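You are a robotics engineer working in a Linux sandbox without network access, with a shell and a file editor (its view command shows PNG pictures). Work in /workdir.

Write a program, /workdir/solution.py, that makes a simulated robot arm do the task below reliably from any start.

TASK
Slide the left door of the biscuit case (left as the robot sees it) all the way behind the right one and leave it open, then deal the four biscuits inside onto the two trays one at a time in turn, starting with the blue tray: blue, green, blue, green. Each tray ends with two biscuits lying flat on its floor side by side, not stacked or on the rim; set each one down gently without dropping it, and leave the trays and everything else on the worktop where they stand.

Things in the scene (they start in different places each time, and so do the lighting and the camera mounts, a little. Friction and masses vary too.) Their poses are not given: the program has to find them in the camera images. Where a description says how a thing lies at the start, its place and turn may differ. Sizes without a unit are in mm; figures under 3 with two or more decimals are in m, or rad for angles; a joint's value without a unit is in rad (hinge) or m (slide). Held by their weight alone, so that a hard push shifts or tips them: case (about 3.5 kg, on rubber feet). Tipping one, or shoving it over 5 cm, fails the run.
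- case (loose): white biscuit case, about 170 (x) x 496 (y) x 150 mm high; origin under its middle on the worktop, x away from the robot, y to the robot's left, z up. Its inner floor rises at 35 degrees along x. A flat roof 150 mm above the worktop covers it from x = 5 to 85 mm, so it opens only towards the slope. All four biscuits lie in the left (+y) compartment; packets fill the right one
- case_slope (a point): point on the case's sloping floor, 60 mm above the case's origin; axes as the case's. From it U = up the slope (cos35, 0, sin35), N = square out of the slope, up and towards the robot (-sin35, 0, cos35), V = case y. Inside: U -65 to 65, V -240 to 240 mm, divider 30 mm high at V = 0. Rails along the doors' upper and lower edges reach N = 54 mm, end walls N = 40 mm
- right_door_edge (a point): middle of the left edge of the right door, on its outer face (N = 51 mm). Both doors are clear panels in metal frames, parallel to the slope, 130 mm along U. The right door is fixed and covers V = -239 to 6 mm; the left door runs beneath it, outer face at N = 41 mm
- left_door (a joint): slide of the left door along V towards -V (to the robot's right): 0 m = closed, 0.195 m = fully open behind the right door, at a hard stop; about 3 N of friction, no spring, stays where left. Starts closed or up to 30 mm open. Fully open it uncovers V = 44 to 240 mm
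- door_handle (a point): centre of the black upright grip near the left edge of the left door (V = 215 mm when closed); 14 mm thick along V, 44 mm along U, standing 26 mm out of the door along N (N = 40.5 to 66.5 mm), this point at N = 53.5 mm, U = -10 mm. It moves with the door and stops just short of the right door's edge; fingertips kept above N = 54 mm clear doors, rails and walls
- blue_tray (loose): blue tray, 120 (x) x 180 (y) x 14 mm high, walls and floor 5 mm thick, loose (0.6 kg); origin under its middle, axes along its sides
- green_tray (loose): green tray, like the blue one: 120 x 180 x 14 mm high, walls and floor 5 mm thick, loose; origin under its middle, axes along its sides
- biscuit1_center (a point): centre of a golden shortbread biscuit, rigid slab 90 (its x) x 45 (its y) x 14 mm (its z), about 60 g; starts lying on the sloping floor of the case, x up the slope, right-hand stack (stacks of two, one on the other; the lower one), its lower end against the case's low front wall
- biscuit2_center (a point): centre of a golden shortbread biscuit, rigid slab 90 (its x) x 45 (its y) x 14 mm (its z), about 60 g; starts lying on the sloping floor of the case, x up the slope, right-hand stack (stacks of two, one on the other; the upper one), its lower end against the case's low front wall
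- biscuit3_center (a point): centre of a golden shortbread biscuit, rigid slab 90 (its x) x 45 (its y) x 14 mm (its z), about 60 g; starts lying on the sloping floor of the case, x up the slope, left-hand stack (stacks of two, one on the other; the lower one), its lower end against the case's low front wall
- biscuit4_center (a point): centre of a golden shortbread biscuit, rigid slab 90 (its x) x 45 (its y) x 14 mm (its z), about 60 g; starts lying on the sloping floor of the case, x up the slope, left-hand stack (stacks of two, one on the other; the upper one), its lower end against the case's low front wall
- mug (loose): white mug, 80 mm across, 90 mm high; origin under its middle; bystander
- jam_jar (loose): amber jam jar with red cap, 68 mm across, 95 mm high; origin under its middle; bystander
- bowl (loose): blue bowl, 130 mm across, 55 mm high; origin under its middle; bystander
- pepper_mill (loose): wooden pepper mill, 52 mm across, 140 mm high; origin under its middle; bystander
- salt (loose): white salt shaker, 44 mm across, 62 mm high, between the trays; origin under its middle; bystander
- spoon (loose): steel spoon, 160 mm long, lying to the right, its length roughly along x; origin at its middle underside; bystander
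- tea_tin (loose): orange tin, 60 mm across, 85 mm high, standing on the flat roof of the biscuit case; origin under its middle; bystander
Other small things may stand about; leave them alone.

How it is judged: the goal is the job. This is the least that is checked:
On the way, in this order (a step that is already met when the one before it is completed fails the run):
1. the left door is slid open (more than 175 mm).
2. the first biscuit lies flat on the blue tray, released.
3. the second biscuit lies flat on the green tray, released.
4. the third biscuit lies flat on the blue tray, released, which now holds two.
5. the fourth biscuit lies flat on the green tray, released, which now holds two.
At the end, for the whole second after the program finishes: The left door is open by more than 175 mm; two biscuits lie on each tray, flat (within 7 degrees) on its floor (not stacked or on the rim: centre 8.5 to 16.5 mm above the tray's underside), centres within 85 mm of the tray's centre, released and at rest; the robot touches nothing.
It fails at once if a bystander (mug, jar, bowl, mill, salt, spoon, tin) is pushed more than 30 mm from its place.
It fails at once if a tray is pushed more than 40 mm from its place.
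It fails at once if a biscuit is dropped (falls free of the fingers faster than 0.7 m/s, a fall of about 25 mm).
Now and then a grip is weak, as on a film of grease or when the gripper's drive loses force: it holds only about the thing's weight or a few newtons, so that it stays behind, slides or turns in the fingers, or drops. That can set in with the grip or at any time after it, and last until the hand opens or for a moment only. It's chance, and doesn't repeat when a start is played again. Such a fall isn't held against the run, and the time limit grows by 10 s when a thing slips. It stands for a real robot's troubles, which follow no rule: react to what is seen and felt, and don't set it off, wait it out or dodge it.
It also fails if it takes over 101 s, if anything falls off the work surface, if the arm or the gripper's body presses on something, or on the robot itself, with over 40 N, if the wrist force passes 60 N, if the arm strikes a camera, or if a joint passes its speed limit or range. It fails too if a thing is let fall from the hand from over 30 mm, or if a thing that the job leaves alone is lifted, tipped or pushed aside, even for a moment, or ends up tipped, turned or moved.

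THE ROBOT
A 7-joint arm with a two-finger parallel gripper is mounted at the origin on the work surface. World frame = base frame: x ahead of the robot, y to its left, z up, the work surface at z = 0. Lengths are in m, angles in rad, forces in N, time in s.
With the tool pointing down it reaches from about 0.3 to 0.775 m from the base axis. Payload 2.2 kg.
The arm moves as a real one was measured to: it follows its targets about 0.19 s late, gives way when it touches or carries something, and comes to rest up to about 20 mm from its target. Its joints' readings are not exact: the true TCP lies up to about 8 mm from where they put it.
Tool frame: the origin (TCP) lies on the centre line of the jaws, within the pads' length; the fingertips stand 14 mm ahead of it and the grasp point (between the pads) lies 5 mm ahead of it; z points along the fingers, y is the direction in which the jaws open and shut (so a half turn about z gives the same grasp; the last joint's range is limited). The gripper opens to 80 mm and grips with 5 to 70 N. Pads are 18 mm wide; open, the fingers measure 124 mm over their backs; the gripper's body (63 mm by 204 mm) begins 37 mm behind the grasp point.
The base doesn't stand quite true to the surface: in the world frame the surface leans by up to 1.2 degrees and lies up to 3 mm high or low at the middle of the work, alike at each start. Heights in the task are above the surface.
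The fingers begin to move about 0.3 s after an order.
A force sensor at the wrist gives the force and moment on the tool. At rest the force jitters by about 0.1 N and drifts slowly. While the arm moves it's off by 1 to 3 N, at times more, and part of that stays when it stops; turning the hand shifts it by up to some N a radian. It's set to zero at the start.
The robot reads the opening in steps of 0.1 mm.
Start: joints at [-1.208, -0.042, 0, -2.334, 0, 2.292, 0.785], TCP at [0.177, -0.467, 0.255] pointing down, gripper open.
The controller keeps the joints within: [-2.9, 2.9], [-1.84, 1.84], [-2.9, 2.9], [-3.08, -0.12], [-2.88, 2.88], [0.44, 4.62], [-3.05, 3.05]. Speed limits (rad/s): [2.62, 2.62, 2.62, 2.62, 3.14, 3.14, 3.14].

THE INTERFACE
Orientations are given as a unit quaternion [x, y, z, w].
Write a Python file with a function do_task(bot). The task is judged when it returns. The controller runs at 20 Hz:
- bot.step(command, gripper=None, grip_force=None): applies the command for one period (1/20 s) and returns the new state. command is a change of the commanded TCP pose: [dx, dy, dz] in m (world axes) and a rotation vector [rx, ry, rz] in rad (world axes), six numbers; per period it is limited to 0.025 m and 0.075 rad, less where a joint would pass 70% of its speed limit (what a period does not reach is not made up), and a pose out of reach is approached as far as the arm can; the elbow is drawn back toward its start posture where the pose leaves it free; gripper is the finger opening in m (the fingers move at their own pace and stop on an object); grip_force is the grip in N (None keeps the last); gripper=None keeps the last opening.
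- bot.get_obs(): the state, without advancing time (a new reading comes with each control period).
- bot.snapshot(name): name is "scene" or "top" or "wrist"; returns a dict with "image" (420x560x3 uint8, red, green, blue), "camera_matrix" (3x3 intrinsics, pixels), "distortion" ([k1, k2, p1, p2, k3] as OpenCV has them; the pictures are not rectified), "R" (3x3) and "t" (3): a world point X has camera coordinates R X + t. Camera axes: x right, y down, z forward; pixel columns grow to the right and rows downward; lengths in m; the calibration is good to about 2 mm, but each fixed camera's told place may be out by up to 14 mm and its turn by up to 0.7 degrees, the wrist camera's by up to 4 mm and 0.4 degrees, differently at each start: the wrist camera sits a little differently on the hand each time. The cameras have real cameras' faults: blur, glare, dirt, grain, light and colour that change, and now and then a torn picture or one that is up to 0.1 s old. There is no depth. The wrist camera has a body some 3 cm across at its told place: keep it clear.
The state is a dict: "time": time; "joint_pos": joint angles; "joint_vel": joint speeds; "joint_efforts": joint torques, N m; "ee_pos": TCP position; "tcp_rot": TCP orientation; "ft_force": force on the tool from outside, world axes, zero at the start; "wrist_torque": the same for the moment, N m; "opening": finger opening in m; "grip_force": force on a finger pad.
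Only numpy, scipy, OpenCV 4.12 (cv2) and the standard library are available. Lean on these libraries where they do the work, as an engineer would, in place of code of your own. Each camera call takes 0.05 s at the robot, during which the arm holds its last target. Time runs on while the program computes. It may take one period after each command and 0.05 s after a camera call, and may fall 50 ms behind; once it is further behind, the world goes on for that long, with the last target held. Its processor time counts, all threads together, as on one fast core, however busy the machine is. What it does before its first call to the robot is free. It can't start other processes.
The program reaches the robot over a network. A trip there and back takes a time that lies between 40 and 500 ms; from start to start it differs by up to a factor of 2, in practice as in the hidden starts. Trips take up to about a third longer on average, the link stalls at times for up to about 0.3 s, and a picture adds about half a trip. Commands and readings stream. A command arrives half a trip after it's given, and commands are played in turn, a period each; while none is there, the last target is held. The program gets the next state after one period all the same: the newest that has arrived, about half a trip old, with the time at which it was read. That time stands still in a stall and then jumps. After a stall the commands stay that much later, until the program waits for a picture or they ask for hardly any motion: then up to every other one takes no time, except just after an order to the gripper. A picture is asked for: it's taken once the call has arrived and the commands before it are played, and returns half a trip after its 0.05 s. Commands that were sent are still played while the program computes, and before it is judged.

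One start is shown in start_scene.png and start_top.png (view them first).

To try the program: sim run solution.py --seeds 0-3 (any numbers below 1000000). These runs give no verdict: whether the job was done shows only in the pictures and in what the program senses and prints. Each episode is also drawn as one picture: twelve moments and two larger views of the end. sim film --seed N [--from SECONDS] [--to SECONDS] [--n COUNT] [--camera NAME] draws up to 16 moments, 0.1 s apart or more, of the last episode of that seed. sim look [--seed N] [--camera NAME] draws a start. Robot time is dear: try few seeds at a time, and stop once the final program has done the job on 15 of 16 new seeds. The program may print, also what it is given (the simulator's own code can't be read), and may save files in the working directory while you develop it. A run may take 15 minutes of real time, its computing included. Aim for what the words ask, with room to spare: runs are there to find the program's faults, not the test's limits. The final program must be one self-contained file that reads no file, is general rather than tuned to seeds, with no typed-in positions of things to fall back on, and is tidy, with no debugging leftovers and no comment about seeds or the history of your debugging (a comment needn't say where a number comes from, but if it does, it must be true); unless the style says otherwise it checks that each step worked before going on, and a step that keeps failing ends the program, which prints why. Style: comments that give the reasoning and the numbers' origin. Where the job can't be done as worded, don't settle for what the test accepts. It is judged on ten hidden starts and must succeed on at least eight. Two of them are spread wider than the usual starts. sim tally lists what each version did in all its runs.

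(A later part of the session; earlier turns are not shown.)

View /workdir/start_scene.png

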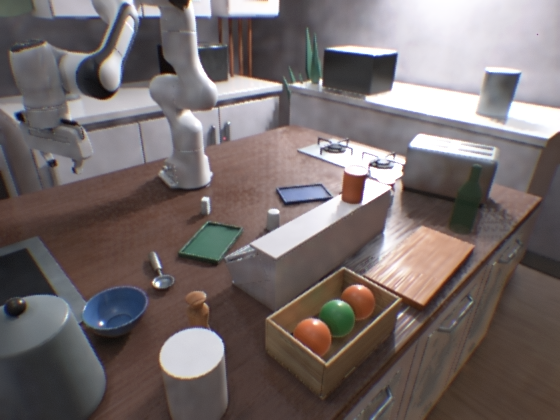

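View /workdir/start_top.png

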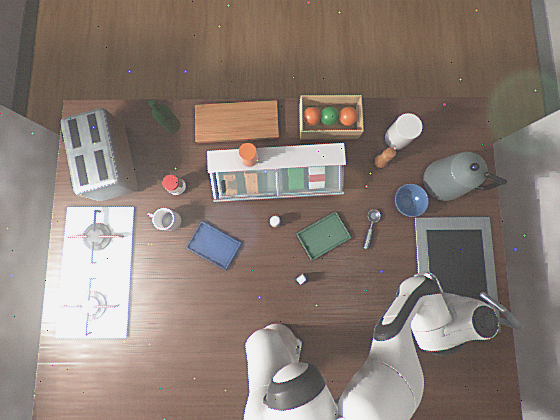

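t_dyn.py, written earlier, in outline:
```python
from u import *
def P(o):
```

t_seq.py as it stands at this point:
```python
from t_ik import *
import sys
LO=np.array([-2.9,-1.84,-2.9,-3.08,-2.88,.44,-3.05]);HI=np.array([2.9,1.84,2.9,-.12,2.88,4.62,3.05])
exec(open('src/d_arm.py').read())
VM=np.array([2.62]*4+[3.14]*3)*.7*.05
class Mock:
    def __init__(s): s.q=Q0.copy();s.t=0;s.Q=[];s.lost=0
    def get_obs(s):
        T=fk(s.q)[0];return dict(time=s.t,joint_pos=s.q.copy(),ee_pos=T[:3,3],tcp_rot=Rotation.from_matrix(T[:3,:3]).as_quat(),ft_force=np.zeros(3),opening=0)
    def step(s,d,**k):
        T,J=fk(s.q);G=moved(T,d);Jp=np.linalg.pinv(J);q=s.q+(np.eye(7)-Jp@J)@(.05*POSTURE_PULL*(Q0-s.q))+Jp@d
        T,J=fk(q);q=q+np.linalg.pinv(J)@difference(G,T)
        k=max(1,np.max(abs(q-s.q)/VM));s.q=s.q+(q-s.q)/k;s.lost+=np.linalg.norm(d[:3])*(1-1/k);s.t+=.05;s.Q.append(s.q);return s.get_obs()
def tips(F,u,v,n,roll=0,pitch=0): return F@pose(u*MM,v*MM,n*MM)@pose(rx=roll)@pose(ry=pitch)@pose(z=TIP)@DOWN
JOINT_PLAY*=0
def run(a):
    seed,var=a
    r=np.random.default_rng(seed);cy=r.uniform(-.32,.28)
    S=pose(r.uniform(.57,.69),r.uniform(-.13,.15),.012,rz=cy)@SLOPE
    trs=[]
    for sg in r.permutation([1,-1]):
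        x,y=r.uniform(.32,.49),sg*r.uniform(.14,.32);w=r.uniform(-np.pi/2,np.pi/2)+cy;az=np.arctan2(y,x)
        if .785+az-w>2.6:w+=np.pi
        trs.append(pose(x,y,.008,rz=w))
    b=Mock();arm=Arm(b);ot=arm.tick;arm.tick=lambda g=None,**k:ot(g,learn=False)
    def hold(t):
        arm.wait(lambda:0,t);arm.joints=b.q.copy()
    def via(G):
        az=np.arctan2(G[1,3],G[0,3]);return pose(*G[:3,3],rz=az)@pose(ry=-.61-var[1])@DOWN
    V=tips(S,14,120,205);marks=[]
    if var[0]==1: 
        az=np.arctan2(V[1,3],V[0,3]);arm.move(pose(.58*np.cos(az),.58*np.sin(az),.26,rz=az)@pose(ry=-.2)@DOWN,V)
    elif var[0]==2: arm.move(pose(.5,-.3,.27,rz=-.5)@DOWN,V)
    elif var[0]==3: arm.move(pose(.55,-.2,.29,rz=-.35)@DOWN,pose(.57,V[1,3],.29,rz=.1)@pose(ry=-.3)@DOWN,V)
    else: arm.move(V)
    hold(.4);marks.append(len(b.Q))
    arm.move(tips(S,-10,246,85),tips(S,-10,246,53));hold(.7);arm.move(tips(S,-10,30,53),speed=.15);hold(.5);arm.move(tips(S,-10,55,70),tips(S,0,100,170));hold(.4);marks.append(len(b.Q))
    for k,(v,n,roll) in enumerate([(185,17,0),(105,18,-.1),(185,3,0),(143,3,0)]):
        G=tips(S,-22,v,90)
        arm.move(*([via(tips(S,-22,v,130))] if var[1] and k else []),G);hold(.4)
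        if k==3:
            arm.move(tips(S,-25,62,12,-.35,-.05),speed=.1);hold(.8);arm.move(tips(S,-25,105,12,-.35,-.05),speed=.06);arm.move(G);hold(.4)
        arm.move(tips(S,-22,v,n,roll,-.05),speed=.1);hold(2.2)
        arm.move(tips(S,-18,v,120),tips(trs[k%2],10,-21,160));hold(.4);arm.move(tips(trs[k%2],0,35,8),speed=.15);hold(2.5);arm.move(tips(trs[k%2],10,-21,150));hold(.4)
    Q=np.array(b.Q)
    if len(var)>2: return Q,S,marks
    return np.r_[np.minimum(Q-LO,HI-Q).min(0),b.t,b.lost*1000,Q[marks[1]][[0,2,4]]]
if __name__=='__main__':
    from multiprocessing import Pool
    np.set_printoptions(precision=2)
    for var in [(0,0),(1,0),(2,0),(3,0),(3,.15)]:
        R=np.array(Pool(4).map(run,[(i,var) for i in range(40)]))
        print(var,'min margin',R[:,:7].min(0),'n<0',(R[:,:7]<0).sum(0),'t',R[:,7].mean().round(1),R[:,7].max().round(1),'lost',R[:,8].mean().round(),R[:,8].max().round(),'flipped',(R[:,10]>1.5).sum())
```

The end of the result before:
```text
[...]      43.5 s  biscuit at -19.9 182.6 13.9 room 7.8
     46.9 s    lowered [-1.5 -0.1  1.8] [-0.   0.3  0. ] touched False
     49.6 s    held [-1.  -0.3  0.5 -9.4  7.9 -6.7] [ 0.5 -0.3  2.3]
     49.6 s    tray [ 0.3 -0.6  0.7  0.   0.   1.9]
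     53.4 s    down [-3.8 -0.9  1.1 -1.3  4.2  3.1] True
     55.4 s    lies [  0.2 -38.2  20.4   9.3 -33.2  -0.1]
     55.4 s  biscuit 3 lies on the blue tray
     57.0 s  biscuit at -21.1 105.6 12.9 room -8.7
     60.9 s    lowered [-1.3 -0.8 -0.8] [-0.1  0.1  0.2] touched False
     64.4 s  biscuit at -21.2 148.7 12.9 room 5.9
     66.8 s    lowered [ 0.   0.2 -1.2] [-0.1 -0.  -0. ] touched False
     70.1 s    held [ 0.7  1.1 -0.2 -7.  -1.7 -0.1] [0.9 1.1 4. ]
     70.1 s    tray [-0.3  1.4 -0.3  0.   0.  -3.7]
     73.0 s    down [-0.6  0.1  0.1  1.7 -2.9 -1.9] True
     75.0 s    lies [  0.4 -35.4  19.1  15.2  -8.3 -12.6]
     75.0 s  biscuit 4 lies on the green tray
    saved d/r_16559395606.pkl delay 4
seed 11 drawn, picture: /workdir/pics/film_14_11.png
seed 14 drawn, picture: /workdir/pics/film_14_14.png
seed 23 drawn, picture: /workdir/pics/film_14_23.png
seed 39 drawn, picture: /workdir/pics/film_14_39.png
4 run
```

View /workdir/m.png

View /workdir/pics/film_14_23.png

```bash
cd /workdir; cat > t_id.py <<'E'
from t_dyn import *
exec(open('src/d_arm.py').read())
np.set_printoptions(precision=3)
from scipy.ndimage import median_filter
fs=['d/r_16419283863.pkl','d/r_16562667324.pkl','d/r_16560728248.pkl','d/r_16560794966.pkl','d/r_16559395606.pkl']
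# true pose error at rest against joint motion history
def load(f):
    D=pickle.load(open(f,'rb'));L=D['log']
    T=P(D['snaps'][0][2]);sent=[]
    for l in L: T=moved(T,l[2]);sent.append(T)
    return D,L,np.array(sent)
if __name__=='__main__':
  ser=[]
  for f in fs[1:3]:
    D,L,sent=load(f)
    M=np.array([P(l[1]) for l in L]);G=np.array([l[0] for l in L])
    a,b=(180,680)
    e=difference(M[7:],G[:-7])*1000; c=difference(sent,G)*1000
    ser+=[('goal',(G[a:b,:3,3]-G[a+100,:3,3]).T),('err',np.clip(e[a:b,:3].T,-8,8)),('cmd-goal',c[a:b,:3].T),('offset',np.array([l[3][:3] for l in L[a:b]]).T*1000)]
  plot(ser,'m2.png',H=220)
E
python3 t_id.py
```

View /workdir/m2.png

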